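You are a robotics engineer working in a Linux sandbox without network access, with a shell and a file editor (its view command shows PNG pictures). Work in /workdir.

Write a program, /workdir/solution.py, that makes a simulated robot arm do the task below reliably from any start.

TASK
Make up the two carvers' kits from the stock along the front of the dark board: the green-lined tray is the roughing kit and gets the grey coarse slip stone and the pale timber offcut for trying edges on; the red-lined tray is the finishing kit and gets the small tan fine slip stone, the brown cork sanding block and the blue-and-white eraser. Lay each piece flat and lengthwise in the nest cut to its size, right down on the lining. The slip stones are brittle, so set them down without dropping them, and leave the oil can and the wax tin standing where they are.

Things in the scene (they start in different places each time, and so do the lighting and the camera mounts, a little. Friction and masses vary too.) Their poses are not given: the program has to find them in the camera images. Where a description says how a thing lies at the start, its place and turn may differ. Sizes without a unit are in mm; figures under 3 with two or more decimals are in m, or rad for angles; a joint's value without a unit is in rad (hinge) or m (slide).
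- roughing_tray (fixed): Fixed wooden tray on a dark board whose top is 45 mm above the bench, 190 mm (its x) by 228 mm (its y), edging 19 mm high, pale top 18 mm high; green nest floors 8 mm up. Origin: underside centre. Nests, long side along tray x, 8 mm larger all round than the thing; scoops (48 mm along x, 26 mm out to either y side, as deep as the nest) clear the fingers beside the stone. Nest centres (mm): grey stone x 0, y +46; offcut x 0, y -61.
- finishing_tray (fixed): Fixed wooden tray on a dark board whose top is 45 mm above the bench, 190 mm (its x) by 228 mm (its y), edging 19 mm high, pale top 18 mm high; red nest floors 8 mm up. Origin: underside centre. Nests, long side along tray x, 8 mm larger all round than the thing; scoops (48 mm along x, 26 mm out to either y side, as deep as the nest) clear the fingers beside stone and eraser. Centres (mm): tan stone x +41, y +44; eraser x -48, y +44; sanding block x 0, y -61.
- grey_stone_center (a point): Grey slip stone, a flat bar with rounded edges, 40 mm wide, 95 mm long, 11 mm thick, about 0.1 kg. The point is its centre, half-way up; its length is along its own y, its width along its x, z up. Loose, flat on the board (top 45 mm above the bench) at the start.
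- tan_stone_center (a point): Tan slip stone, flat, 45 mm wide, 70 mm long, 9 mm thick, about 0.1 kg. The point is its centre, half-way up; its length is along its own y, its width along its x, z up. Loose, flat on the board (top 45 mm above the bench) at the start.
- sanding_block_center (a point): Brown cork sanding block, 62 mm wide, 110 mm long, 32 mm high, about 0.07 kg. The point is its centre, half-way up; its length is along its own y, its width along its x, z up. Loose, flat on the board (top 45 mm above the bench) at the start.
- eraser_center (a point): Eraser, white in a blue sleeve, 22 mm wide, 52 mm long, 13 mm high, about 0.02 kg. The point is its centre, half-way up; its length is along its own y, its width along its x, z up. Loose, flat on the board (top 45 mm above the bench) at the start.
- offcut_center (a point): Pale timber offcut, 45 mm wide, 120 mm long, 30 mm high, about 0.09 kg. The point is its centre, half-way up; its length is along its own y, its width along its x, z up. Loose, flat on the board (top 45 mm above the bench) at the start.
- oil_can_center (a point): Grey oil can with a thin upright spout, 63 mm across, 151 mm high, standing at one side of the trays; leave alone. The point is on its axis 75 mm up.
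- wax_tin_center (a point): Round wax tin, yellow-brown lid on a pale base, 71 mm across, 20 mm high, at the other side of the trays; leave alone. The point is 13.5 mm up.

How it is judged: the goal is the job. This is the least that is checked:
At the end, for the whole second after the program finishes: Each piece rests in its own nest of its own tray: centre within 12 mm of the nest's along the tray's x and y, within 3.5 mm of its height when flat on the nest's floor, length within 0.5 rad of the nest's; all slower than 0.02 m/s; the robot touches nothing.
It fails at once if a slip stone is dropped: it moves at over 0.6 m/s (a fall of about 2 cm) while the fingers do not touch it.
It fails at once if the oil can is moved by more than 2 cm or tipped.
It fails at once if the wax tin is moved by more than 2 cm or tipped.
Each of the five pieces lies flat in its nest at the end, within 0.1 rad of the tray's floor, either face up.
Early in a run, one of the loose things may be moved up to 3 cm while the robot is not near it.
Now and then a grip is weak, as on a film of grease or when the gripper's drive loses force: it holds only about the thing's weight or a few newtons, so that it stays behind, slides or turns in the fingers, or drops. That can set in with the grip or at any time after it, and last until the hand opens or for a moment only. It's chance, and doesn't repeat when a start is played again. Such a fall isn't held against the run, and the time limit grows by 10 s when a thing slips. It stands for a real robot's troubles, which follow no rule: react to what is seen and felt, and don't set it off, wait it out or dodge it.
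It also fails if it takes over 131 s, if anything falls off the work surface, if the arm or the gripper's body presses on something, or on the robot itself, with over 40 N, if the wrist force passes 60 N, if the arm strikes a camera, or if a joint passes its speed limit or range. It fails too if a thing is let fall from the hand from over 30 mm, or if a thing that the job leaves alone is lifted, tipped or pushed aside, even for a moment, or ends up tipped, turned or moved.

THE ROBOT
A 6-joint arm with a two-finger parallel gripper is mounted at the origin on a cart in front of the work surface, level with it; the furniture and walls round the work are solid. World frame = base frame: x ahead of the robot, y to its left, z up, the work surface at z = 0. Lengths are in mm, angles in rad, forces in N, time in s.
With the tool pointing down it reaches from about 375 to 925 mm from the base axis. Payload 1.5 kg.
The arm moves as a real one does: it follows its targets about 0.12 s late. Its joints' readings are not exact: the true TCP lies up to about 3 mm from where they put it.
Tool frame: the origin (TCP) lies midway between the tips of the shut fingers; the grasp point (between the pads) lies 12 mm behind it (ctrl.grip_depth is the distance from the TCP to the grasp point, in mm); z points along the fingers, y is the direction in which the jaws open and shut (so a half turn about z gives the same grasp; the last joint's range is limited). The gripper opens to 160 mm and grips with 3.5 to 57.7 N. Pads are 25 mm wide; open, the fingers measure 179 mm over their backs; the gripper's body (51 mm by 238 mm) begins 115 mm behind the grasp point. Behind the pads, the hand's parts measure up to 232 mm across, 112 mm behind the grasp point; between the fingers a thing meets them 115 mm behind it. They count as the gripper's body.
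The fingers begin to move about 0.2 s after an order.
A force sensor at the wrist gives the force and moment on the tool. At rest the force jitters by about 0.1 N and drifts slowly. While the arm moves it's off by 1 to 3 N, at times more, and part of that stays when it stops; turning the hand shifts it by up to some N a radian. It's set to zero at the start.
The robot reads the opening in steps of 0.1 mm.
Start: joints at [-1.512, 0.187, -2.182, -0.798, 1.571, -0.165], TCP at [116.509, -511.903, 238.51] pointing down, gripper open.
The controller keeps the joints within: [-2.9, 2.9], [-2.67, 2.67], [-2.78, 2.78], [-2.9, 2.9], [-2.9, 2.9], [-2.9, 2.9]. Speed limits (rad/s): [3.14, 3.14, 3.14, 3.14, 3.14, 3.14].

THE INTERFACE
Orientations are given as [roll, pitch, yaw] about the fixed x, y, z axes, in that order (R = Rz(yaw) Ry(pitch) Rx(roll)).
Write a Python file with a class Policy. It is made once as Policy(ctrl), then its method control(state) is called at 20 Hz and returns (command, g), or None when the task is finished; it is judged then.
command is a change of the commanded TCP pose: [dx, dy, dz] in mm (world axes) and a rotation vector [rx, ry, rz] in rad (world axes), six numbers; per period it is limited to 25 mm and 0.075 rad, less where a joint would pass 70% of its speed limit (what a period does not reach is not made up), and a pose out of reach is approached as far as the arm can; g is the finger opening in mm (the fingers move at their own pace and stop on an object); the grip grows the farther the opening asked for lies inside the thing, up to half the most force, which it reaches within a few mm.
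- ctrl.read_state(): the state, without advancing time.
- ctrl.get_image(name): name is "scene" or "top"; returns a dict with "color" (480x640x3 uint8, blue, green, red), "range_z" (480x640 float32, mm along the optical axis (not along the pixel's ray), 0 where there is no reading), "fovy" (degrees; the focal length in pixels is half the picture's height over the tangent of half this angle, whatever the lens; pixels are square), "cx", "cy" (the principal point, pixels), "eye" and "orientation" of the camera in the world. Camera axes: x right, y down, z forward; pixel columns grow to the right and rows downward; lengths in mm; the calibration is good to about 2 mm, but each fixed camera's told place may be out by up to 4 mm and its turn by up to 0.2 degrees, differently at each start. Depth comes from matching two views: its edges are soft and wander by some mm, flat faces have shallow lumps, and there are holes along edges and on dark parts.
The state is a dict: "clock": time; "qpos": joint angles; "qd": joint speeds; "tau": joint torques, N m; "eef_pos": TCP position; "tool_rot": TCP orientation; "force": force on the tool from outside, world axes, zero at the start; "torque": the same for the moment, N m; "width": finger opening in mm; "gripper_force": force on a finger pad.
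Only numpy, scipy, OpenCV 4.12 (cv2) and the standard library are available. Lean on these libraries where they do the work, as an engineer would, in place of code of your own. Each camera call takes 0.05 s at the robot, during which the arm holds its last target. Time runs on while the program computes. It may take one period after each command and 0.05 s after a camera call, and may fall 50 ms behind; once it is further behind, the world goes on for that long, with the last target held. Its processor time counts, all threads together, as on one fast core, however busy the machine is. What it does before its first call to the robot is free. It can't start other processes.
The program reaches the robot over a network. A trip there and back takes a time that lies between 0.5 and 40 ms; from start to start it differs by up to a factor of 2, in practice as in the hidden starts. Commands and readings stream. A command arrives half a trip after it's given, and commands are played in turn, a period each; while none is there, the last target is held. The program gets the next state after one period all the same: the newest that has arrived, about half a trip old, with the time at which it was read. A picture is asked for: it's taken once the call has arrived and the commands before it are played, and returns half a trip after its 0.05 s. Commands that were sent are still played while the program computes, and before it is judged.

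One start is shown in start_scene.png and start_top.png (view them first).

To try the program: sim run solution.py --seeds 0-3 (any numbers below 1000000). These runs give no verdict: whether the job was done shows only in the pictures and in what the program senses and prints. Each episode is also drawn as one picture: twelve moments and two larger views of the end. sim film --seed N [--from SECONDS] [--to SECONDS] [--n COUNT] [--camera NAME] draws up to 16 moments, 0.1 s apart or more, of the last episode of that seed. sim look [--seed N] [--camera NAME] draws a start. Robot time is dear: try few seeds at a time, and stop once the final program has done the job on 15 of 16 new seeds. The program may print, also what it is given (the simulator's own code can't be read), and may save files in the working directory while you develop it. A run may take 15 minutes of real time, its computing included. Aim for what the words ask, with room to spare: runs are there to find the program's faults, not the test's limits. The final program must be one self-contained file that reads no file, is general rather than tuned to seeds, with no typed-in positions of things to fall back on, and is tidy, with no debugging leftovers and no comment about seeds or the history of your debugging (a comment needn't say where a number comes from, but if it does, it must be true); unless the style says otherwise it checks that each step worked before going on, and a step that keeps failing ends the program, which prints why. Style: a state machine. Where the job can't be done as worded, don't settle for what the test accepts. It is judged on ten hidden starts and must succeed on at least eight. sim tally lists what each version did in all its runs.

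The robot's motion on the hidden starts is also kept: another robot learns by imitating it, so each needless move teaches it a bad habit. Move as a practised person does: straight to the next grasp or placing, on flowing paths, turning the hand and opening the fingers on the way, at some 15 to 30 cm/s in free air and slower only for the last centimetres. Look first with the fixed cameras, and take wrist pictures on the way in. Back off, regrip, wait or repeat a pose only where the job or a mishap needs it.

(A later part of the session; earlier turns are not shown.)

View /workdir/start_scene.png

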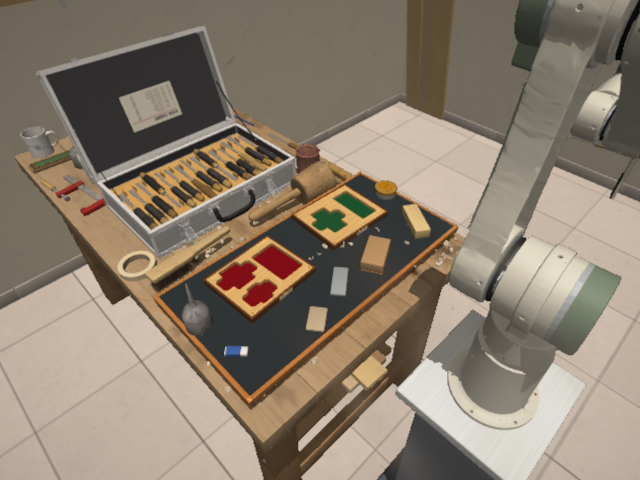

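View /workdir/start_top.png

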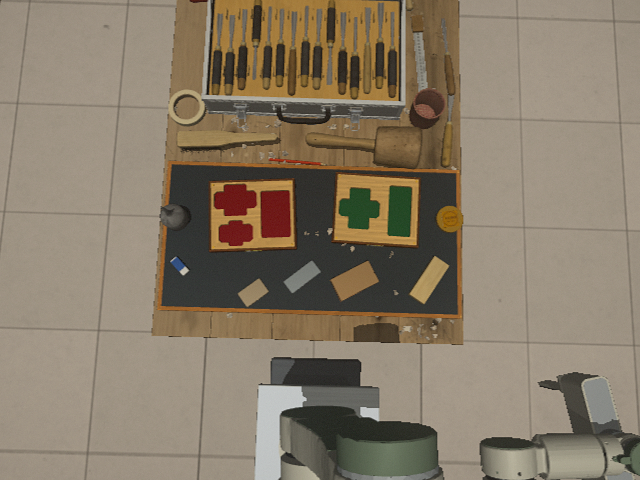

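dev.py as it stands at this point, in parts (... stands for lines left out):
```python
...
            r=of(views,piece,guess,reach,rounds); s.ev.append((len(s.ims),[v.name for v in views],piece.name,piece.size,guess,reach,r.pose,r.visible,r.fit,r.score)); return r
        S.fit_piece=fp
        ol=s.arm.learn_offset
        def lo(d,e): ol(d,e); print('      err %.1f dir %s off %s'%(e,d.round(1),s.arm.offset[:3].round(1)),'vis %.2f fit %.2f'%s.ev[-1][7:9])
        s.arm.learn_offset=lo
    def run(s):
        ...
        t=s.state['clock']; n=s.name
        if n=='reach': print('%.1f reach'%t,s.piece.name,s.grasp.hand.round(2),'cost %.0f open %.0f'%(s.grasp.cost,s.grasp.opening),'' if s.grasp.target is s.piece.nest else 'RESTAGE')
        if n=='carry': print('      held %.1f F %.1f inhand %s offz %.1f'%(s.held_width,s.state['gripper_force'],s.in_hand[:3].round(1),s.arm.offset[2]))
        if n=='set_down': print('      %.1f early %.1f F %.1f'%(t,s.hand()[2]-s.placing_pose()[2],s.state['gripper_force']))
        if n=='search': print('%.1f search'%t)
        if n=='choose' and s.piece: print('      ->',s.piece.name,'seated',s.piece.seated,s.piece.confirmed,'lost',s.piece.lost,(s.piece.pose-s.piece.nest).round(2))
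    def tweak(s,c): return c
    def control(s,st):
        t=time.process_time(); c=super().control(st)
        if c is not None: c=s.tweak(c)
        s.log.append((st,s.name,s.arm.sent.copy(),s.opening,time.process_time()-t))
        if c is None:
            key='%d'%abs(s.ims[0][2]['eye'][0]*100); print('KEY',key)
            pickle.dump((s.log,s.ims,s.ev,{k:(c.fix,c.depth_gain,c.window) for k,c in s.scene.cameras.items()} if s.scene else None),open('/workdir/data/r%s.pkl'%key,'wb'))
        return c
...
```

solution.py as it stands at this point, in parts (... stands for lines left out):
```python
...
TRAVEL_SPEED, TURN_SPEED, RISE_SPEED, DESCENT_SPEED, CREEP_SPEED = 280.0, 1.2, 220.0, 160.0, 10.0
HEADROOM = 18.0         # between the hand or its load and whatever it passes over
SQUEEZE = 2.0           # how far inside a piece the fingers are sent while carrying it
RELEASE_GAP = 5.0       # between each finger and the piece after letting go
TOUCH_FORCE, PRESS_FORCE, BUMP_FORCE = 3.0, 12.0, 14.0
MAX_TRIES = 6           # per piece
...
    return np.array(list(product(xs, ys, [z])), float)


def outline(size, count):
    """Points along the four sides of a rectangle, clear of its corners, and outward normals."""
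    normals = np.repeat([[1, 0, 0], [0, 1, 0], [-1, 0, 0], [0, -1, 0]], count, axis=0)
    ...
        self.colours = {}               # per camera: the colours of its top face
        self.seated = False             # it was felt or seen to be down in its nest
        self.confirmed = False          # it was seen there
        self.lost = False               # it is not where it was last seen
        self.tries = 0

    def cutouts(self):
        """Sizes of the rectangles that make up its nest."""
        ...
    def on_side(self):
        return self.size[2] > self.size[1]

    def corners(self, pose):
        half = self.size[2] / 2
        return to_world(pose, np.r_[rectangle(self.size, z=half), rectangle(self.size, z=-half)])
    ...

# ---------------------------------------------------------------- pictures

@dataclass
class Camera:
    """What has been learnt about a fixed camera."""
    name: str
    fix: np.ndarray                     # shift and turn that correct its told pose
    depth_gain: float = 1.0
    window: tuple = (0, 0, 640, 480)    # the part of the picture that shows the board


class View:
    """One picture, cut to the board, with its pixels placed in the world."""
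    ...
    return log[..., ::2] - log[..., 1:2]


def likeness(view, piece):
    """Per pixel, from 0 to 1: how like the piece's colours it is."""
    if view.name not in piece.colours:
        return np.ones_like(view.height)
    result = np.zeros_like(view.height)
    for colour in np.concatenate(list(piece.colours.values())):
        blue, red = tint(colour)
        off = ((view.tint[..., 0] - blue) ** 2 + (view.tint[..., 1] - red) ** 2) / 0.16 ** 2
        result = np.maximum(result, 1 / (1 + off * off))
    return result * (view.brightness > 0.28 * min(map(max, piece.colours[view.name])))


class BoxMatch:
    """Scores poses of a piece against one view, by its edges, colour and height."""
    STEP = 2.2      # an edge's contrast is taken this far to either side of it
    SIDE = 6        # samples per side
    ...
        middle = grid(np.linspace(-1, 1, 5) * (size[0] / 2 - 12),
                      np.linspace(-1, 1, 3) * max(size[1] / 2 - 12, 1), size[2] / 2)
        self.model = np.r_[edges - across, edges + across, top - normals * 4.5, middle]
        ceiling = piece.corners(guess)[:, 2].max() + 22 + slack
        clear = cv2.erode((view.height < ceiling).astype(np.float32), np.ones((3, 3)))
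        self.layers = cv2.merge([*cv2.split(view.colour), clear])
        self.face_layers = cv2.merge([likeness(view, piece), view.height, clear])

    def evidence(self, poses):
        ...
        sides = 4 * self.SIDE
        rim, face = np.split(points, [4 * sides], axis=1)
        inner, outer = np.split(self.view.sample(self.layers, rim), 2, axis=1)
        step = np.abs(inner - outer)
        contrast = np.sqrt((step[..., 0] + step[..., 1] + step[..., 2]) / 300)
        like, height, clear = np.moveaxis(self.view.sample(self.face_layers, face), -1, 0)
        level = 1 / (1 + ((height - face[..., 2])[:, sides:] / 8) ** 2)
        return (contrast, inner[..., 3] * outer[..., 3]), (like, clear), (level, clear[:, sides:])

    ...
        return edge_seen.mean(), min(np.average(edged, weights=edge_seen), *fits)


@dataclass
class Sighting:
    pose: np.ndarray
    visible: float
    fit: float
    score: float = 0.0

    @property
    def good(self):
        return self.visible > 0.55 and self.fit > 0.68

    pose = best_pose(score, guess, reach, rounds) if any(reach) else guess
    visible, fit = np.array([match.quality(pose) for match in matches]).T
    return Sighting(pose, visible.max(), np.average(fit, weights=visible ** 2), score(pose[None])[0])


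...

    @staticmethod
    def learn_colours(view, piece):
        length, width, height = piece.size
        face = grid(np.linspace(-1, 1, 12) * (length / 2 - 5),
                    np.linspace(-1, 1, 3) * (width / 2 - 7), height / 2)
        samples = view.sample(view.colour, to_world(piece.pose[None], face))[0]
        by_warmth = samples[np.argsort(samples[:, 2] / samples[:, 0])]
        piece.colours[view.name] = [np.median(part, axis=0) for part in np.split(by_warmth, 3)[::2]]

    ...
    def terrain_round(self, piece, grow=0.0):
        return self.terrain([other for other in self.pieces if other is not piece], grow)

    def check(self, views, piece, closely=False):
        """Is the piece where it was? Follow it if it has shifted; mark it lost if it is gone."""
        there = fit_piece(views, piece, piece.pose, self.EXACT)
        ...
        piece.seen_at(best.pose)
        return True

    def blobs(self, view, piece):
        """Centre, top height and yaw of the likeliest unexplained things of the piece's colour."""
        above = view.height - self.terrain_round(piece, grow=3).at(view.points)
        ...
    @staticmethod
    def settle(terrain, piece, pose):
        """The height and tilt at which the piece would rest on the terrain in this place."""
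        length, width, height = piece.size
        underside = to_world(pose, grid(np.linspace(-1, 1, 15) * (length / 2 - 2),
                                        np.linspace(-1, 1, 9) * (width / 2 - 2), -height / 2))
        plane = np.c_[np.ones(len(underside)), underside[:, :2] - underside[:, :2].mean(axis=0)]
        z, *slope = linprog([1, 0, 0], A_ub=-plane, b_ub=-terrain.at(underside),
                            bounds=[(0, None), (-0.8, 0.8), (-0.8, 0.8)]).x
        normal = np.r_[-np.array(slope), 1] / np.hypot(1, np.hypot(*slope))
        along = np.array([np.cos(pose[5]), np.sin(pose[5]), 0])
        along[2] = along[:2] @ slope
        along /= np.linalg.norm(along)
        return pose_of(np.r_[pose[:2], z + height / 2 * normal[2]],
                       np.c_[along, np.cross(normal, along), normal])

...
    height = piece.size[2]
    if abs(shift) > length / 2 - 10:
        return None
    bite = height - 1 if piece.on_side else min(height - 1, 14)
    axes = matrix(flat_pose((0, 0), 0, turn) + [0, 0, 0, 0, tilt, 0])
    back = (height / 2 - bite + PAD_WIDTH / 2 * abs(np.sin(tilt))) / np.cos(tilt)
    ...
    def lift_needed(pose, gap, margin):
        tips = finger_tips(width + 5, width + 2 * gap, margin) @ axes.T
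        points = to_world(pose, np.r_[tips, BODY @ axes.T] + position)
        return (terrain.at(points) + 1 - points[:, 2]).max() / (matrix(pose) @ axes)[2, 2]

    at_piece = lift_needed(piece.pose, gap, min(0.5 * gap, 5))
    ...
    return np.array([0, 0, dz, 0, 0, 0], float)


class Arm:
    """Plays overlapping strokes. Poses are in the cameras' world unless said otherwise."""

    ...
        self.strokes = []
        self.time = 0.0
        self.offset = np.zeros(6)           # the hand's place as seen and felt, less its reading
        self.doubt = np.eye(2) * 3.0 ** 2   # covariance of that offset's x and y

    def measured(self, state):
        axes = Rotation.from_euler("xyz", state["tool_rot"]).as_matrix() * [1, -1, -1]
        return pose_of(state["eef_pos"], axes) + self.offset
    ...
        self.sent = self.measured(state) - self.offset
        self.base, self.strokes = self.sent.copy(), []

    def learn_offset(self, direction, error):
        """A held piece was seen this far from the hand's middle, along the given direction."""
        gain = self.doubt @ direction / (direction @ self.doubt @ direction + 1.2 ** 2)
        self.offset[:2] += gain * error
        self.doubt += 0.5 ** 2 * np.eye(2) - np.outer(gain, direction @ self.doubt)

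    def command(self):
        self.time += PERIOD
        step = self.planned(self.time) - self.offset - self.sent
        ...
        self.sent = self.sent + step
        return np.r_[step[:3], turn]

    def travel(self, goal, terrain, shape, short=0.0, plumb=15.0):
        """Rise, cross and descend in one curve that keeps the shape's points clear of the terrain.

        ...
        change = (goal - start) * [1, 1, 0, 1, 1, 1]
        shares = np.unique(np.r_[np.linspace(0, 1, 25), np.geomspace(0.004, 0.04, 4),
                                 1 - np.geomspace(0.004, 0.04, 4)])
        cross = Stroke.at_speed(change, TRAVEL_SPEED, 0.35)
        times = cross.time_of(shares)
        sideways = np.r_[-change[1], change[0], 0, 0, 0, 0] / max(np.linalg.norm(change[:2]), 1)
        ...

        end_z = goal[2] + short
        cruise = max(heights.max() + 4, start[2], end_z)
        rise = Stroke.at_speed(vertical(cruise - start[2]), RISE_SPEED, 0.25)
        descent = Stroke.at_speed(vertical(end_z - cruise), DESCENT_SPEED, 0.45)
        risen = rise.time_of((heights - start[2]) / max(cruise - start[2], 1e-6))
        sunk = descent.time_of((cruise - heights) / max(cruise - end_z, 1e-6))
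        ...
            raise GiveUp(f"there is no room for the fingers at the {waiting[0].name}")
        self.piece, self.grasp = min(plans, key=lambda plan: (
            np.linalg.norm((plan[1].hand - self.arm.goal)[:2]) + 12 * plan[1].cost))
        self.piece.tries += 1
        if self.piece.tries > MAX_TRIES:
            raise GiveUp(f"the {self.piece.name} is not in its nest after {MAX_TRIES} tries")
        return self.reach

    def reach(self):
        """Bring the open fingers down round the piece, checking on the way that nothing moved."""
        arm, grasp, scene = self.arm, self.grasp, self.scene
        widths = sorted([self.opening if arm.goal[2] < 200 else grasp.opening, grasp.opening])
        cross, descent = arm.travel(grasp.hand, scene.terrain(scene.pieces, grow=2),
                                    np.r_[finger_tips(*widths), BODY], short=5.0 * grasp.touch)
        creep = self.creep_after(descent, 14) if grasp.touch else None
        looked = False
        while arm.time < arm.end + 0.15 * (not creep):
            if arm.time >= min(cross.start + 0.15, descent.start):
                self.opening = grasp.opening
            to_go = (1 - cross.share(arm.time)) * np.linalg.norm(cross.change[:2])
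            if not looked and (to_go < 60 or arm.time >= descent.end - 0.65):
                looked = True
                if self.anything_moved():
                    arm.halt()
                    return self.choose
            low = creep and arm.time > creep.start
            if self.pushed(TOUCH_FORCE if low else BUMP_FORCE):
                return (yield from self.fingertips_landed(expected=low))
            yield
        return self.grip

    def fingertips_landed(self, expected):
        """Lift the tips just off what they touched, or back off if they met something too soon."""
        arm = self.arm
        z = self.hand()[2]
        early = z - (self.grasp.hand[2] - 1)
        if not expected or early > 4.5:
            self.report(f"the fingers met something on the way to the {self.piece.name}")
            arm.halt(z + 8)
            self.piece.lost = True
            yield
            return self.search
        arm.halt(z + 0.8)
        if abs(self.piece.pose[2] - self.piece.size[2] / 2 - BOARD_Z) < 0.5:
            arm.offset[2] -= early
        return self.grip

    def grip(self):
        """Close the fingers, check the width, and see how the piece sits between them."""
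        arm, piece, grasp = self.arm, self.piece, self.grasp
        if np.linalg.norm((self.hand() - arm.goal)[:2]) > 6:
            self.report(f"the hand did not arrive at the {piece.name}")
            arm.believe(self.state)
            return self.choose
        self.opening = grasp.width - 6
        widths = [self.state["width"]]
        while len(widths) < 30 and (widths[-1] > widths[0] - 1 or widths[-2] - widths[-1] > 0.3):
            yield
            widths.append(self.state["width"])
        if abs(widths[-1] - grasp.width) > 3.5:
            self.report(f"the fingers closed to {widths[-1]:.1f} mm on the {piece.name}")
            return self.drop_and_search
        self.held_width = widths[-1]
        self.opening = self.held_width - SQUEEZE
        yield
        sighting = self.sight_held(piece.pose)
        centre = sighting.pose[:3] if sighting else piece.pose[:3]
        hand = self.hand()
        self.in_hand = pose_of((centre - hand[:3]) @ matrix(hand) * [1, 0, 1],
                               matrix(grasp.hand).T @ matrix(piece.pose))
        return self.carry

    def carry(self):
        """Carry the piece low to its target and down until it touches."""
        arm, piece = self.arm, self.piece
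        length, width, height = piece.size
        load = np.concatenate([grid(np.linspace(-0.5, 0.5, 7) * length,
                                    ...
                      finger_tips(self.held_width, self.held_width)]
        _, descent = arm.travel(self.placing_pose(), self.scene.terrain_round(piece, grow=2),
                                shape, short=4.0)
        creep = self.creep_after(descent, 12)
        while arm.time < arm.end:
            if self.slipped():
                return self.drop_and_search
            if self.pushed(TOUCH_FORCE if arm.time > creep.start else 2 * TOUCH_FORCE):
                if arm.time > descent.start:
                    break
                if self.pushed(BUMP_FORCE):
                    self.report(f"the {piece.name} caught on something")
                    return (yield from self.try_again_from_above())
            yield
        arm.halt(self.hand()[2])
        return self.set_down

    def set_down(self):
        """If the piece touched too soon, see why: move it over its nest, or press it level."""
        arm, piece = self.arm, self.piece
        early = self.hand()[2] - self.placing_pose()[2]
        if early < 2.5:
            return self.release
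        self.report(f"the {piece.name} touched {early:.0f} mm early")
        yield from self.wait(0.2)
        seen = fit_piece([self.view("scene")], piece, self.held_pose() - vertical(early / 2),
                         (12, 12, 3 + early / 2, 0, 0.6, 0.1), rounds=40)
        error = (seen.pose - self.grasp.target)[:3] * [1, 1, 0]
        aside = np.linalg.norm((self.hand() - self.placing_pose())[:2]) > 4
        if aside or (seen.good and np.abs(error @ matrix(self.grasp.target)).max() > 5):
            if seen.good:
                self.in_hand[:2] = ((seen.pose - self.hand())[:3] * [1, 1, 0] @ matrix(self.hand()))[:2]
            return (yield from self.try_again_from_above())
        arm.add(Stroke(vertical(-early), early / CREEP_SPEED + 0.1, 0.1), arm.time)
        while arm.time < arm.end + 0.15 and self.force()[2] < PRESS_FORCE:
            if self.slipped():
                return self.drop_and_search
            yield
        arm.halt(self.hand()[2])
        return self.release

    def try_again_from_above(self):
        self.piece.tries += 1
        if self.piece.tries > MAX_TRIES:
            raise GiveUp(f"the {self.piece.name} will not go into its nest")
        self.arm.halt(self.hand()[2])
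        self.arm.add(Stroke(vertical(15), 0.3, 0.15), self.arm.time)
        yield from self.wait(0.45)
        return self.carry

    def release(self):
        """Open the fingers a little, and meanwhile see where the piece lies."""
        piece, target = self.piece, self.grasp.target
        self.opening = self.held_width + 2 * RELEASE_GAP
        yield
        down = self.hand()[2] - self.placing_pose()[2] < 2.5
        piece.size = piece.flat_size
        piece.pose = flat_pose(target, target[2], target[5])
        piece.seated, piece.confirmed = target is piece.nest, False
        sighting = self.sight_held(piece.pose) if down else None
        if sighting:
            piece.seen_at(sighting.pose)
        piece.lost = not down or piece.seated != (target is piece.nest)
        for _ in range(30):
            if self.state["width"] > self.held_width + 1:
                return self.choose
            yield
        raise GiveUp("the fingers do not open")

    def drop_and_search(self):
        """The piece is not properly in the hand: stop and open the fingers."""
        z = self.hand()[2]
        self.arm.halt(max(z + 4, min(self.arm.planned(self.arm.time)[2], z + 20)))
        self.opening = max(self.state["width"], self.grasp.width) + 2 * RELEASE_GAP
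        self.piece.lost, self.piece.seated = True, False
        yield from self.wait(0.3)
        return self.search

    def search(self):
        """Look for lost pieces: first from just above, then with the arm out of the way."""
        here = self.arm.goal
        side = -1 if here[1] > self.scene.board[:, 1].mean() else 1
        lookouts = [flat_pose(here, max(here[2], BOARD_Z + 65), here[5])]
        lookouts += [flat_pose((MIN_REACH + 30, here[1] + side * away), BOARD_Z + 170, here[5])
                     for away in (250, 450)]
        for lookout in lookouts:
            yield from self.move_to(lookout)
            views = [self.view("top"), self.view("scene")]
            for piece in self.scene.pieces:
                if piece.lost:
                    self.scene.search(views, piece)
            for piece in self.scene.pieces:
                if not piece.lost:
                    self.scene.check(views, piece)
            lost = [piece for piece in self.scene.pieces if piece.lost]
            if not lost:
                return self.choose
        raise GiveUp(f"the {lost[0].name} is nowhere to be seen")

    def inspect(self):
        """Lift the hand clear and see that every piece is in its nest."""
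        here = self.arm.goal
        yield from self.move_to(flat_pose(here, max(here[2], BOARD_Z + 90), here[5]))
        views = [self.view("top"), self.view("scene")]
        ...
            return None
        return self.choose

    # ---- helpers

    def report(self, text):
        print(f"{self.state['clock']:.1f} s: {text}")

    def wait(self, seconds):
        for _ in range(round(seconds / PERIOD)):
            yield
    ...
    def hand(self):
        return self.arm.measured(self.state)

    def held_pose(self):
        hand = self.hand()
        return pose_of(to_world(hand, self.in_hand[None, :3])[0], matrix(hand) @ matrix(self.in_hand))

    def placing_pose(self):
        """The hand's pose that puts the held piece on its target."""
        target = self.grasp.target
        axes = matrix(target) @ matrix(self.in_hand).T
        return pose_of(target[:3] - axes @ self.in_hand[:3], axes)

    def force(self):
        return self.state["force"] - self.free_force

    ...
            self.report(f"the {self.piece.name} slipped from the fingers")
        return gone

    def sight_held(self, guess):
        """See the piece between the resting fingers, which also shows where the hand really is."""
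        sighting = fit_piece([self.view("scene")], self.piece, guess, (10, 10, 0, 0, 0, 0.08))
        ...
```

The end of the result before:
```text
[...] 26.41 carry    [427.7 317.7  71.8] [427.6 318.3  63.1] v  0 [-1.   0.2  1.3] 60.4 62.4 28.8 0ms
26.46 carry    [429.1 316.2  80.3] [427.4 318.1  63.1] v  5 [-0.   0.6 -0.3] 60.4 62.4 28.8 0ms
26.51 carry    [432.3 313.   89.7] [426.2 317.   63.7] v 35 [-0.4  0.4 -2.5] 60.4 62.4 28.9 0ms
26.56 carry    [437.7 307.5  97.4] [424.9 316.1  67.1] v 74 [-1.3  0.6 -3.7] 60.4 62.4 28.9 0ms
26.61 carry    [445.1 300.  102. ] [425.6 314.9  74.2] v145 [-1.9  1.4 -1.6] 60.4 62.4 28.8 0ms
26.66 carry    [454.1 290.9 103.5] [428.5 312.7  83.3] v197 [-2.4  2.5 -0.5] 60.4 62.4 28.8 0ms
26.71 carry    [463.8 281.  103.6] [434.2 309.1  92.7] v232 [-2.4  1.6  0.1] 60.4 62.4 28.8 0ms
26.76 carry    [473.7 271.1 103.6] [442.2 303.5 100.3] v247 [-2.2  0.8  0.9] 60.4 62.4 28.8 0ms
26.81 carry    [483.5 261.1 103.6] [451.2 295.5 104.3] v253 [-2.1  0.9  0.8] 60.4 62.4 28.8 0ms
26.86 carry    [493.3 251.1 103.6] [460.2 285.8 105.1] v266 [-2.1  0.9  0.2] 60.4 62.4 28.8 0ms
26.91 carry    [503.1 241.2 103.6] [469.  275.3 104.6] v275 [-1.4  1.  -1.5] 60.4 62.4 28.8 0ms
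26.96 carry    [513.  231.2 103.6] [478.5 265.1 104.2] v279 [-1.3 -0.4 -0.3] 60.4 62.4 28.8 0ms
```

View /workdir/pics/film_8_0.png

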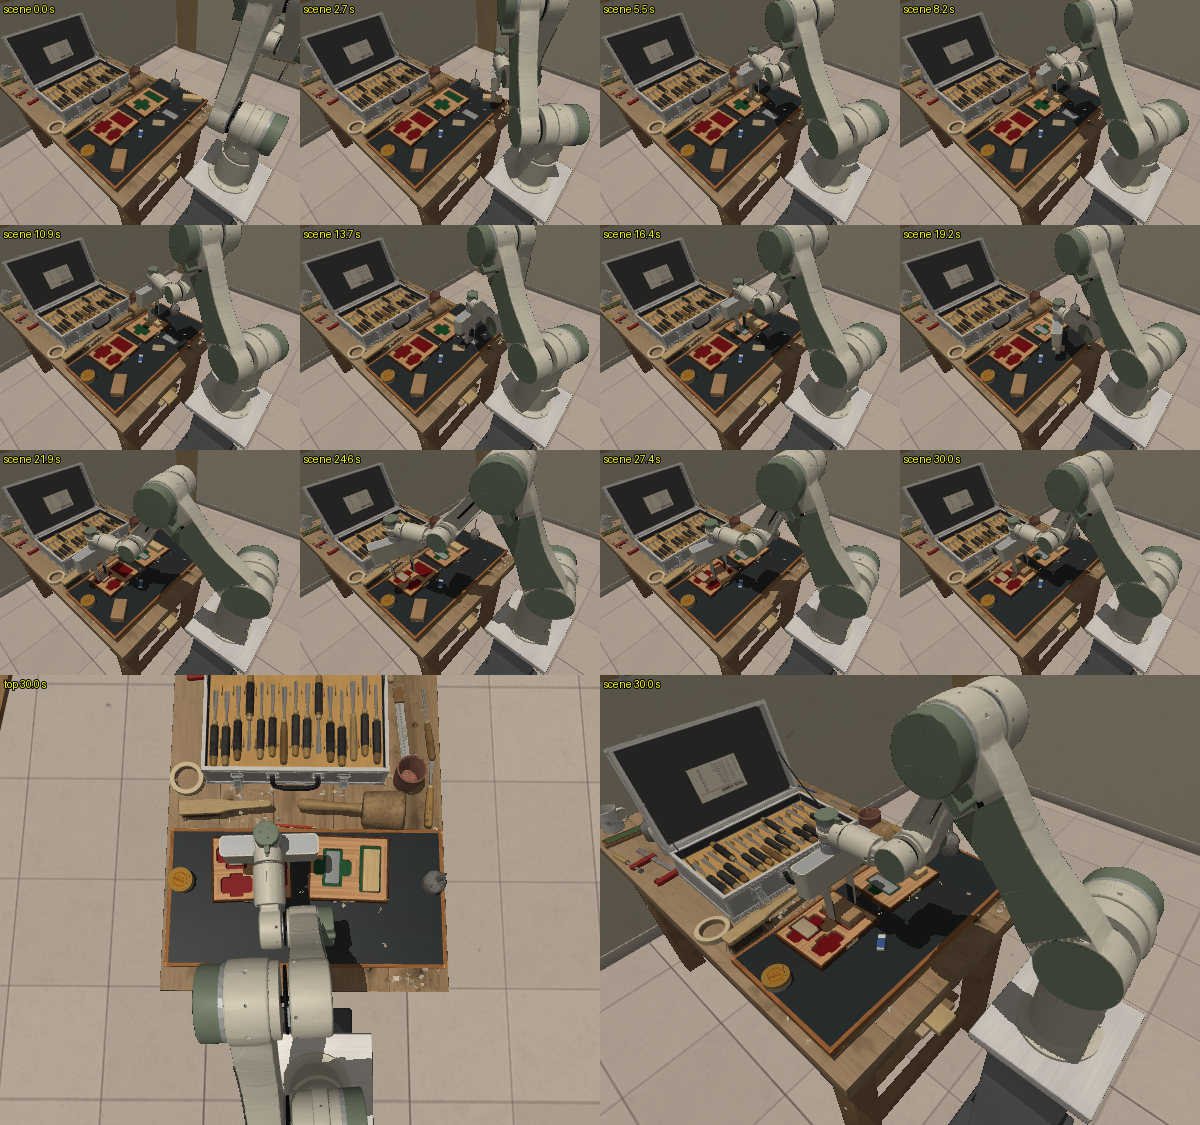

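```bash
cd /workdir; cat > ed.py <<'E'
import re
class Ed:
    def __init__(s): s.s=open('solution.py').read()
    def r(s,a,b):
        assert s.s.count(a)==1,(s.s.count(a),a); s.s=s.s.replace(a,b)
    def between(s,a,b,new):
        assert s.s.count(a)==1,(s.s.count(a),a); i=s.s.index(a); j=s.s.index(b,i+1) if b else len(s.s); s.s=s.s[:i]+new+s.s[j:]
    def save(s): open('solution.py','w').write(s.s)
E
python3 - <<'E'
from ed import Ed
e=Ed()
e.between('def likeness(','class BoxMatch','''def likeness(view, piece):
    """Per pixel, from 0 to 1: how like the piece's colours it is, be it lit or in shadow."""
    if view.name not in piece.colours:
        return np.ones_like(view.height)
    result = np.zeros_like(view.height)
    for colours in piece.colours.values():      # one camera's may be washed out by the light
        for colour, own in zip(colours, piece.colours[view.name]):
            blue, red = tint(colour)
            off = ((view.tint[..., 0] - blue) ** 2 + (view.tint[..., 1] - red) ** 2) / 0.16 ** 2
            result = np.maximum(result, (view.brightness > 0.28 * own.max()) / (1 + off * off))
    return result


''')
e.r("cv2.merge([likeness(view, piece), view.height, clear])","cv2.merge([likeness(view, piece), view.height, view.brightness, clear])")
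e.between("        step = np.abs(inner - outer)","        level = 1 /",'''        like, height, light, clear = np.moveaxis(self.view.sample(self.face_layers, face), -1, 0)
        step = np.abs(inner - outer)[..., :3] @ np.ones(3, np.float32)
        light = np.tile(np.maximum(light[:, :sides], self.dimmest), 2)
        contrast = np.sqrt(np.minimum(step / (2 * light), 1.2))
''')
e.r("        ceiling = piece.corners","        self.dimmest = 0.45 * np.max(piece.colours.get(view.name, 200))\n        ceiling = piece.corners")
e.r('''    visible: float
    fit: float
    score: float = 0.0
''','''    visible: float      # share of the piece's outline that the first view shows
    fit: float
    score: float
''')
e.r("return Sighting(pose, visible.max(),","return Sighting(pose, visible[0],")
e.r('''        self.lost = False               # it is not where it was last seen
''','''        self.lost = False               # it is not where it was last seen
        self.placing = None             # how the hand laid it down, until it has been seen there
''')
e.between("    def check(self, views","    def blobs(",'''    def follow(self, view, piece):
        """Check a piece that waits on the board; find it again if it was moved, or mark it lost."""
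        there = fit_piece([view], piece, piece.pose, self.EXACT)
        if there.visible <= 0.55 or there.fit > 0.9:
            return
        near = fit_piece([view], piece, piece.pose, self.WIDE)
        shift = np.abs(piece.corners(near.pose) - piece.corners(piece.pose)).max()
        if there.good and (shift < 5 or near.score < there.score + 0.1):
            return
        if not self.search_board(view, piece):
            piece.lost = True

    def verify(self, views, piece):
        """If its nest is in clear sight, see whether the piece is in it, and if not, where it is."""
        seen = fit_piece(views, piece, piece.nest, (9, 9, 0, 0, 0, 0.2))
        if seen.visible < 0.75:
            return
        if seen.good and piece.overhang(seen.pose) < 1.0:
            piece.seen_at(seen.pose)
        elif not self.search_everywhere(views, piece):
            piece.lost, piece.seated, piece.confirmed = True, False, False

    def search_board(self, view, piece):
        """Look for the piece lying flat on the bare board, where it shows even in shadow."""
        terrain, piece.size = self.terrain_round(piece), piece.flat_size
        found = [fit_piece([view], piece, flat_pose(centre, BOARD_Z + piece.size[2] / 2, yaw), self.WIDE)
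                 for centre, _, yaw in self.blobs(view, piece)]
        found = [seen for seen in found if seen.good and seen.fit > 0.8
                 and terrain.at(to_world(seen.pose, underside(piece.size))).max() <= BOARD_Z]
        if found:
            piece.seen_at(max(found, key=lambda seen: seen.score).pose)
        return bool(found)

    def search_everywhere(self, views, piece):
        """Look for the piece on top of anything: flat, tilted or on its side."""
        terrain = self.terrain_round(piece)
        sizes = [piece.flat_size]
        if piece.flat_size[2] > piece.flat_size[1] / 2:
            sizes.append(piece.flat_size[[0, 2, 1]])
        found = []
        for (centre, top, yaw), piece.size in product(self.blobs(views[0], piece), sizes):
            guess = flat_pose(centre, top - piece.size[2] / 2, yaw)
            free = fit_piece(views, piece, guess, self.FREE, rounds=50)
            resting = fit_piece(views, piece, self.settle(terrain, piece, free.pose), self.NEAR)
            found.append((resting.score, resting, piece.size))
            if abs(free.pose[2] - resting.pose[2]) < 9:
                found.append((free.score - 0.08, free, piece.size))
        found = [entry for entry in found if entry[1].good and entry[1].visible > 0.75]
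        piece.size = piece.flat_size
        if found:
            _, best, piece.size = max(found, key=lambda entry: entry[0])
            piece.seen_at(best.pose)
        return bool(found)

''')
e.r('''        length, width, height = piece.size
        underside = to_world(pose, grid(np.linspace(-1, 1, 15) * (length / 2 - 2),
                                        np.linspace(-1, 1, 9) * (width / 2 - 2), -height / 2))
        plane = np.c_[np.ones(len(underside)), underside[:, :2] - underside[:, :2].mean(axis=0)]
''','''        points = to_world(pose, underside(piece.size))
        plane = np.c_[np.ones(len(points)), points[:, :2] - points[:, :2].mean(axis=0)]
''')
e.r("-terrain.at(underside)","-terrain.at(points)")
e.r("z + height / 2 * normal[2]","z + piece.size[2] / 2 * normal[2]")
e.r('''def outline(size''','''def underside(size):
    """Points all over a box's bottom face, just inside its edges."""
    return grid(np.linspace(-1, 1, 15) * (size[0] / 2 - 2),
                np.linspace(-1, 1, 9) * (size[1] / 2 - 2), -size[2] / 2)


def outline(size''')
e.r("RELEASE_GAP = 5.0 ","TIP_GAP = 1.5           # between the fingertips and whatever is under them\nRELEASE_GAP = 5.0 ")
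e.r("bite = height - 1 if piece.on_side else min(height - 1, 14)","bite = min(height - TIP_GAP, np.inf if piece.on_side else 14)")
e.r("terrain.at(points) + 1 - points","terrain.at(points) + TIP_GAP - points")
e.r("TRAVEL_SPEED, 0.35)","TRAVEL_SPEED, 0.5)"); e.r("RISE_SPEED, 0.25)","RISE_SPEED, 0.35)"); e.r("DESCENT_SPEED, 0.45)","DESCENT_SPEED, 0.55)")
e.r("plumb=15.0","plumb=18.0")
e.between("    def learn_offset(","    def command(",'''    def learn_offset(self, placing, seen):
        """Compare where a piece was seen with where the hand's readings say it was laid."""
        error = placing.axes @ (seen[:2] - placing.spot) - placing.effect @ self.offset[:2]
        if np.abs(error).max() < 15:
            spread = placing.effect @ self.doubt @ placing.effect.T + 1.5 ** 2 * np.eye(2)
            gain = self.doubt @ placing.effect.T @ np.linalg.inv(spread)
            self.offset[:2] += gain @ error
            self.doubt += 0.7 ** 2 * np.eye(2) - gain @ placing.effect @ self.doubt

''')
e.r('''class Arm:''','''@dataclass
class Placing:
    """A laid piece's centre is expected at axes @ (centre - spot) = effect @ (the arm's offset)."""
    spot: np.ndarray
    axes: np.ndarray        # rows: along the piece and across it
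    effect: np.ndarray


class Arm:''')
e.r('''# covariance of that offset's x and y
''','''# covariance of that offset's x and y
        self.knows_height = False           # the fingertips have felt the board
''')
e.between("    def reach(self):","    def carry(self):",'''    def reach(self):
        """Bring the open fingers down round the piece, checking on the way that nothing moved."""
        arm, grasp, scene = self.arm, self.grasp, self.scene
        feel = grasp.touch and not (arm.knows_height and self.piece.on_board)
        widths = sorted([min(self.opening, grasp.opening + 40), grasp.opening])
        cross, descent = arm.travel(grasp.hand, scene.terrain(scene.pieces, grow=2),
                                    np.r_[finger_tips(*widths), BODY], short=4.5 * feel)
        creep = self.creep_after(descent, 14) if feel else None
        distance = np.linalg.norm(cross.change[:2])
        looked = distance < 60
        while arm.time < arm.end:
            if arm.time >= min(cross.start + 0.2, descent.start):
                self.opening = grasp.opening
            if not looked and (1 - cross.share(arm.time)) * distance < 35:
                looked = True
                if self.anything_moved():
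                    arm.halt()
                    return self.choose
            low = feel and arm.time > creep.start
            if self.pushed(TOUCH_FORCE if low else BUMP_FORCE) and arm.time > descent.start:
                return self.fingertips_landed
            yield
        return self.grip

    def fingertips_landed(self):
        """Lift the tips just off what they touched, or back off if they met something too soon."""
        arm = self.arm
        z = self.hand()[2]
        early = z - (self.grasp.hand[2] - TIP_GAP)
        if early > 4.5:
            self.report(f"the fingers met something on the way to the {self.piece.name}")
            arm.halt(z + 8)
            self.piece.lost = True
            yield
            return self.search
        arm.halt(z + TIP_GAP)
        if self.piece.on_board:
            arm.offset[2] -= early
            arm.knows_height = True
        return self.grip

    def grip(self):
        """Close the fingers and check the width; meanwhile look over the pieces laid so far."""
        arm, piece, grasp = self.arm, self.piece, self.grasp
        self.opening = grasp.width - 6
        widths = [self.state["width"]]
        yield
        yield
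        unseen = [other for other in self.scene.pieces if other.seated and not other.confirmed]
        if unseen:
            self.verify([self.view("top")], unseen)
        while len(widths) < 30 and (widths[-1] > widths[0] - 1 or widths[-2] - widths[-1] > 0.3):
            yield
            widths.append(self.state["width"])
        hand = self.hand()
        if np.linalg.norm((hand - arm.goal)[:3]) > 6:
            arm.believe(self.state)
        if abs(widths[-1] - grasp.width) > 3.5:
            self.report(f"the fingers closed to {widths[-1]:.1f} mm on the {piece.name}")
            return self.let_go_and_search
        self.held_width = widths[-1]
        self.opening = self.held_width - SQUEEZE
        self.in_hand = pose_of((piece.pose - hand)[:3] @ matrix(grasp.hand) * [1, 0, 1],
                               matrix(grasp.hand).T @ matrix(piece.pose))
        return self.carry

''')
e.between("        creep = self.creep_after(descent, 12)","    # ---- helpers",'''        creep = self.creep_after(descent, 12)
        while arm.time < arm.end:
            if self.slipped():
                return self.let_go_and_search
            limit = (TOUCH_FORCE if arm.time > creep.start else
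                     2 * TOUCH_FORCE if arm.time > descent.start else BUMP_FORCE)
            if self.pushed(limit):
                break
            yield
        arm.halt(self.hand()[2] + 0.2)
        if np.linalg.norm((self.hand() - self.placing_pose())[:2]) > 7:
            return self.lift_clear
        return self.press_level if self.above_target() > 2.5 else self.release

    def lift_clear(self):
        """The held piece caught on something short of its target: lift it and go on from there."""
        self.report(f"the {self.piece.name} caught on something")
        self.count_try()
        self.arm.add(Stroke(vertical(20), 0.4, 0.2), self.arm.time)
        yield from self.wait(0.5)
        return self.carry

    def press_level(self):
        """The piece touched too soon, having slid or turned in the fingers: ease it down."""
        arm, early = self.arm, self.above_target()
        self.report(f"the {self.piece.name} touched {early:.0f} mm early")
        arm.add(Stroke(vertical(-early), early / (1.5 * CREEP_SPEED) + 0.1, 0.1), arm.time)
        while arm.time < arm.end + 0.15 and self.force()[2] < PRESS_FORCE:
            if self.slipped():
                return self.let_go_and_search
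            yield
        arm.halt(self.hand()[2] + 0.2)
        return self.release

    def release(self):
        """Open the fingers a little and note how the piece was laid."""
        piece, target = self.piece, self.grasp.target
        piece.seated, piece.confirmed = target is piece.nest, False
        if piece.seated and piece.on_board:
            axes = matrix(target)[:2, :2].T
            picked_along = matrix(piece.pose)[:2, 0]
            effect = axes - [picked_along, [0, 0]]
            spot = (to_world(self.hand(), self.in_hand[None, :3])[0, :2]
                    - axes.T @ effect @ self.arm.offset[:2])
            piece.placing = Placing(spot, axes, effect)
        piece.size, piece.lost = piece.flat_size, not piece.seated
        piece.pose = flat_pose(target, target[2], target[5])
        self.opening = self.held_width + 2 * RELEASE_GAP
        for _ in range(30):
            yield
            if self.state["width"] > self.held_width + 1:
                return self.choose
        raise GiveUp("the fingers do not open")

    def let_go_and_search(self):
        """The piece is not properly in the hand: stop and open the fingers."""
        z = self.hand()[2]
        self.arm.halt(np.clip(self.arm.planned(self.arm.time)[2], z + 4, z + 20))
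        self.opening = max(self.state["width"], self.grasp.width) + 2 * RELEASE_GAP
        self.piece.lost = True
        yield from self.wait(0.25)
        return self.search

    def search(self):
        """Look for lost pieces: first from where the hand is, then with the arm out of the way."""
        scene, here = self.scene, self.arm.goal
        if here[0] < self.tray_front():
            yield from self.move_to(flat_pose(here, max(here[2], BOARD_Z + 60), here[5]))
            view = self.view("scene")
            if all([scene.search_board(view, piece) for piece in scene.pieces if piece.lost]):
                return self.choose
        for lookout in self.lookouts():
            yield from self.move_to(lookout)
            views = [self.view("top"), self.view("scene")]
            for piece in scene.pieces:
                if piece.lost:
                    scene.search_everywhere(views, piece)
                elif not piece.seated:
                    scene.follow(views[0], piece)
            self.verify(views, [piece for piece in scene.pieces if piece.seated])
            lost = [piece for piece in scene.pieces if piece.lost]
            if not lost:
                return self.choose
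        raise GiveUp(f"the {lost[0].name} is nowhere to be seen")

    def inspect(self):
        """Draw the hand back from the trays and see that every piece is in its nest."""
        pieces = self.scene.pieces
        for lookout in self.lookouts():
            yield from self.move_to(lookout)
            self.verify([self.view("top"), self.view("scene")], pieces)
            if not all(piece.seated for piece in pieces):
                return self.choose
            if all(piece.confirmed for piece in pieces):
                self.report("both kits are made up")
                return None
        raise GiveUp("the nests cannot all be seen")

''')
e.r('''        self.piece.tries += 1
        if self.piece.tries > MAX_TRIES:
            raise GiveUp(f"the {self.piece.name} is not in its nest after {MAX_TRIES} tries")
        return self.reach''','''        self.count_try()
        return self.reach''')
e.r('''    def wait(self, seconds):''','''    def count_try(self):
        self.piece.tries += 1
        if self.piece.tries > MAX_TRIES:
            raise GiveUp(f"the {self.piece.name} is not in its nest after {MAX_TRIES} tries")

    def tray_front(self):
        return min(tray[0] for tray in self.scene.trays.values()) - TRAY_SIZE[0] / 2

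    def lookouts(self):
        """Poses to look from, best first: drawn back from the trays, or aside from the front row."""
        here = self.arm.goal
        side = -1 if here[1] > self.scene.board[:, 1].mean() else 1
        if self.piece and self.piece.lost and here[0] < self.tray_front() + 60:
            asides = (250, 450)
        else:
            asides = (0, 250, 450)
        return [flat_pose((MIN_REACH + 30, here[1] + side * aside), BOARD_Z + 110, here[5])
                for aside in asides]

    def wait(self, seconds):''')
e.between("    def held_pose(self):","    def placing_pose",'')
e.r('''    def force(self):''','''    def above_target(self):
        return self.hand()[2] - self.placing_pose()[2]

    def force(self):''')
e.between("    def sight_held(",None,'''    def verify(self, views, pieces):
        """Check laid pieces; where they came to lie also shows where the hand really is."""
        for piece in pieces:
            before = piece.pose
            self.scene.verify(views, piece)
            if piece.placing and piece.pose is not before:
                self.arm.learn_offset(piece.placing, piece.pose)
                piece.placing = None
            if not piece.seated:
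                self.report(f"the {piece.name} is not down in its nest")

    def anything_moved(self):
        """Look whether the pieces near the coming grasp lie where they were."""
        view = self.view("scene")
        moved = []
        for piece in self.scene.pieces:
            if piece.on_board and not piece.lost:
                before = piece.pose
                self.scene.follow(view, piece)
                if piece.lost or piece.pose is not before:
                    self.report(f"the {piece.name} has moved")
                    moved.append(piece)
        return any(np.linalg.norm((piece.pose - self.grasp.hand)[:2]) < 150 for piece in moved)
''')
e.r('''    def corners(self, pose):''','''    @property
    def on_board(self):
        """It lies flat on the bare board."""
        return abs(self.pose[2] - self.flat_size[2] / 2 - BOARD_Z) < 0.5

    def corners(self, pose):''')
e.save()
s=open('dev.py').read()
s=s.replace("def lo(d,e): ol(d,e); print('      err %.1f dir %s off %s'%(e,d.round(1),s.arm.offset[:3].round(1)),'vis %.2f fit %.2f'%s.ev[-1][7:9])",
"def lo(pl,seen): er=pl.axes@(seen[:2]-pl.spot)-pl.effect@s.arm.offset[:2]; ol(pl,seen); print('      seen',s.ev[-1][2],'err',er.round(1),'off',s.arm.offset[:3].round(1),'vis %.2f fit %.2f'%s.ev[-1][7:9])")
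s=s.replace("if n=='set_down':","if n in('release','press_level'):")
s=s.replace("        if n=='choose' and s.piece: print('      ->',s.piece.name,'seated',s.piece.seated,s.piece.confirmed,'lost',s.piece.lost,(s.piece.pose-s.piece.nest).round(2))\n","")
s=s.replace("print('KEY',key)","print('KEY',key,[(p.name[:4],(p.pose-p.nest)[[0,1,5]].round(2).tolist()) for p in s.scene.pieces] if s.scene else '')")
open('dev.py','w').write(s)
open('dev2.py','w').write(s+'''
_e=Policy.enter
def enter(s):
    if s.name=='grip': S.SQUEEZE={'offcut':1.5,'grey stone':1.0,'tan stone':2.0,'eraser':0.7,'sanding block':1.2}[s.piece.name]
    _e(s)
Policy.enter=enter
''')
E
python3 t3.py | grep -v "^   \(top\|scene\)\|view"
```

```text
0 t 0.2764813530000001 can [554.1  391.37] tin [ 611.92 -323.86] [ 337.34 -354.28] [727.14 424.01]
      grey stone [411.76 325.02  -0.36] [606.09 -89.41   0.07] [ 0.08 -0.22  0.  ] 1.00 1.00 0.009 [-1.32 -0.06 -0.  ] 1.00 1.00 0.011
          offcut [ 432.69 -126.97    1.47] [ 613.51 -196.16    0.07] [-0.08  0.08 -0.  ] 1.00 1.00 0.008 [ 0.4   0.38 -0.  ] 1.00 1.00 0.010
       tan stone [436.21  58.77  -0.15] [645.2  212.53   0.14] [ 0.12 -0.04 -0.01] 1.00 1.00 0.008 [-0.65  0.47 -0.01] 1.00 1.00 0.009
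          eraser [463.3  137.73   1.23] [557.09 199.97   0.14] [ 0.02 -0.08  0.  ] 1.00 0.96 0.010 [-0.36  0.38 -0.05] 1.00 1.00 0.009
   sanding block [ 420.78 -258.7    -0.31] [619.42 102.8    0.14] [-0.02  0.07  0.  ] 1.00 1.00 0.009 [ 0.1   0.83 -0.01] 1.00 1.00 0.010
1 t 0.2682410770000001 can [613.68 392.3 ] tin [ 579.26 -321.74] [ 343.36 -358.66] [734.77 421.82]
      grey stone [402.01 173.62   1.24] [596.14 249.23   0.13] [ 0.16 -0.2  -0.  ] 1.00 1.00 0.011 [-0.13  0.19 -0.  ] 1.00 1.00 0.010
          offcut [429.21 310.71   1.36] [609.51 143.07   0.13] [ 0.07 -0.84  0.  ] 0.91 1.00 0.009 [-0.63 -1.05 -0.  ] 1.00 1.00 0.010
       tan stone [ 425.79 -166.99    0.68] [645.87 -60.5   -0.12] [ 0.01 -0.01  0.  ] 1.00 1.00 0.011 [-0.06  0.34  0.01] 1.00 1.00 0.009
          eraser [ 444.99 -279.29    1.65] [557.48 -50.08  -0.12] [-0.    0.13  0.01] 1.00 0.96 0.009 [-0.44  2.05 -0.04] 1.00 0.91 0.010
   sanding block [431.33  50.64   0.56] [ 592.86 -159.98   -0.12] [-0.04 -0.15  0.  ] 1.00 1.00 0.009 [-0.56  0.72  0.  ] 1.00 1.00 0.010
2 t 0.2194466960000001 can [556.15 389.64] tin [ 596.93 -330.08] [ 339.1 -364.4] [731.28 417.61]
      grey stone [426.04  65.35   0.54] [593.21 251.79   0.03] [-0.18  0.04 -0.  ] 1.00 1.00 0.009 [0.16 0.26 0.01] 1.00 1.00 0.009
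          offcut [407.36 182.86   1.45] [596.15 144.83   0.03] [-0.26  0.05  0.  ] 1.00 1.00 0.009 [-0.04  0.04  0.  ] 1.00 1.00 0.008
       tan stone [424.9  345.05   1.18] [633.56 -42.16   0.06] [0.03 0.04 0.  ] 1.00 1.00 0.008 [-1.37  0.42 -0.02] 1.00 1.00 0.008
          eraser [443.91 -56.75   0.99] [544.74 -47.81   0.06] [ 0.23 -0.08 -0.01] 1.00 0.98 0.008 [ 0.02  0.6  -0.04] 1.00 0.99 0.010
   sanding block [ 410.18 -210.05   -1.44] [ 599.31 -149.55    0.06] [0.12 0.04 0.01] 1.00 1.00 0.009 [ 0.17  0.19 -0.  ] 1.00 1.00 0.010
3 t 0.25396873200000014 can [ 567.66 -326.75] tin [577.85 385.27] [ 341.98 -360.24] [734.44 421.34]
      grey stone [432.49 -98.58   0.01] [614.41 -45.84  -0.04] [ 0.17 -0.05  0.01] 1.00 1.00 0.010 [-0.52  0.68  0.01] 1.00 1.00 0.008
          offcut [ 411.8  -299.65    0.56] [ 610.32 -152.76   -0.04] [ 0.02 -0.09 -0.  ] 1.00 1.00 0.009 [ 0.42  0.93 -0.02] 0.74 1.00 0.009
       tan stone [441.42  -1.09   0.62] [651.59 229.86   0.04] [ 0.01 -0.17 -0.01] 1.00 1.00 0.009 [-0.05 -0.12  0.  ] 1.00 1.00 0.009
          eraser [462.45 125.47  -0.93] [562.68 225.95   0.04] [ 0.04 -0.05  0.  ] 1.00 1.00 0.009 [-0.49  0.46  0.01] 1.00 1.00 0.011
   sanding block [421.28 316.86  -0.93] [615.25 123.16   0.04] [-0.22 -0.24  0.  ] 1.00 1.00 0.009 [-0.42 -0.09 -0.  ] 1.00 1.00 0.008
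4 t 0.22553434300000008 can [548.98 389.92] tin [ 572.2  -321.52] [ 338.56 -359.17] [729.3  418.87]
      grey stone [ 434.76 -218.74   -0.07] [598.2  -59.44   0.11] [ 0.1   0.04 -0.  ] 1.00 1.00 0.010 [-0.19  0.95 -0.  ] 1.00 1.00 0.009
          offcut [411.87  75.11   0.06] [ 609.84 -165.81    0.11] [ 0.03 -0.05 -0.01] 1.00 1.00 0.008 [ 0.15 -0.72  0.  ] 1.00 1.00 0.008
       tan stone [430.44 185.56  -1.26] [665.92 203.65  -0.14] [ 0.06 -0.2   0.01] 1.00 1.00 0.009 [-0.1   0.4  -0.02] 1.00 1.00 0.010
          eraser [ 426.69 -108.59   -0.8 ] [577.85 216.49  -0.14] [ 0.04 -0.06  0.  ] 1.00 1.00 0.010 [-0.87  0.73  0.01] 1.00 0.93 0.011
   sanding block [397.09 339.54   1.51] [610.2  105.66  -0.14] [0.04 0.21 0.  ] 1.00 1.00 0.009 [-0.84  0.31 -0.  ] 1.00 1.00 0.012
5 t 0.27685804299999983 can [612.46 389.14] tin [ 578.   -319.85] [ 334.3  -358.42] [725.76 420.09]
      grey stone [384.3  175.87   0.95] [611.26 261.37  -0.  ] [-0.05  0.05  0.  ] 1.00 1.00 0.011 [-1.37  0.2  -0.  ] 1.00 1.00 0.012
          offcut [ 434.51 -247.31   -0.81] [611.03 154.37  -0.  ] [ 0.08 -0.02  0.  ] 1.00 1.00 0.010 [ 1.48 -1.49  0.  ] 1.00 1.00 0.010
       tan stone [432.84 -77.54  -0.12] [646.28 -83.43   0.01] [ 0.02 -0.14  0.01] 1.00 1.00 0.008 [0.11 1.92 0.02] 1.00 1.00 0.009
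          eraser [407.51 309.45   0.85] [557.28 -83.99   0.01] [ 0.02  0.11 -0.  ] 1.00 1.00 0.010 [-0.62 -0.35 -0.01] 1.00 0.99 0.009
   sanding block [417.24   3.88  -0.01] [ 605.94 -188.69    0.01] [ 0.06  0.1  -0.01] 1.00 1.00 0.009 [-1.08  0.51 -0.01] 1.00 1.00 0.010
```

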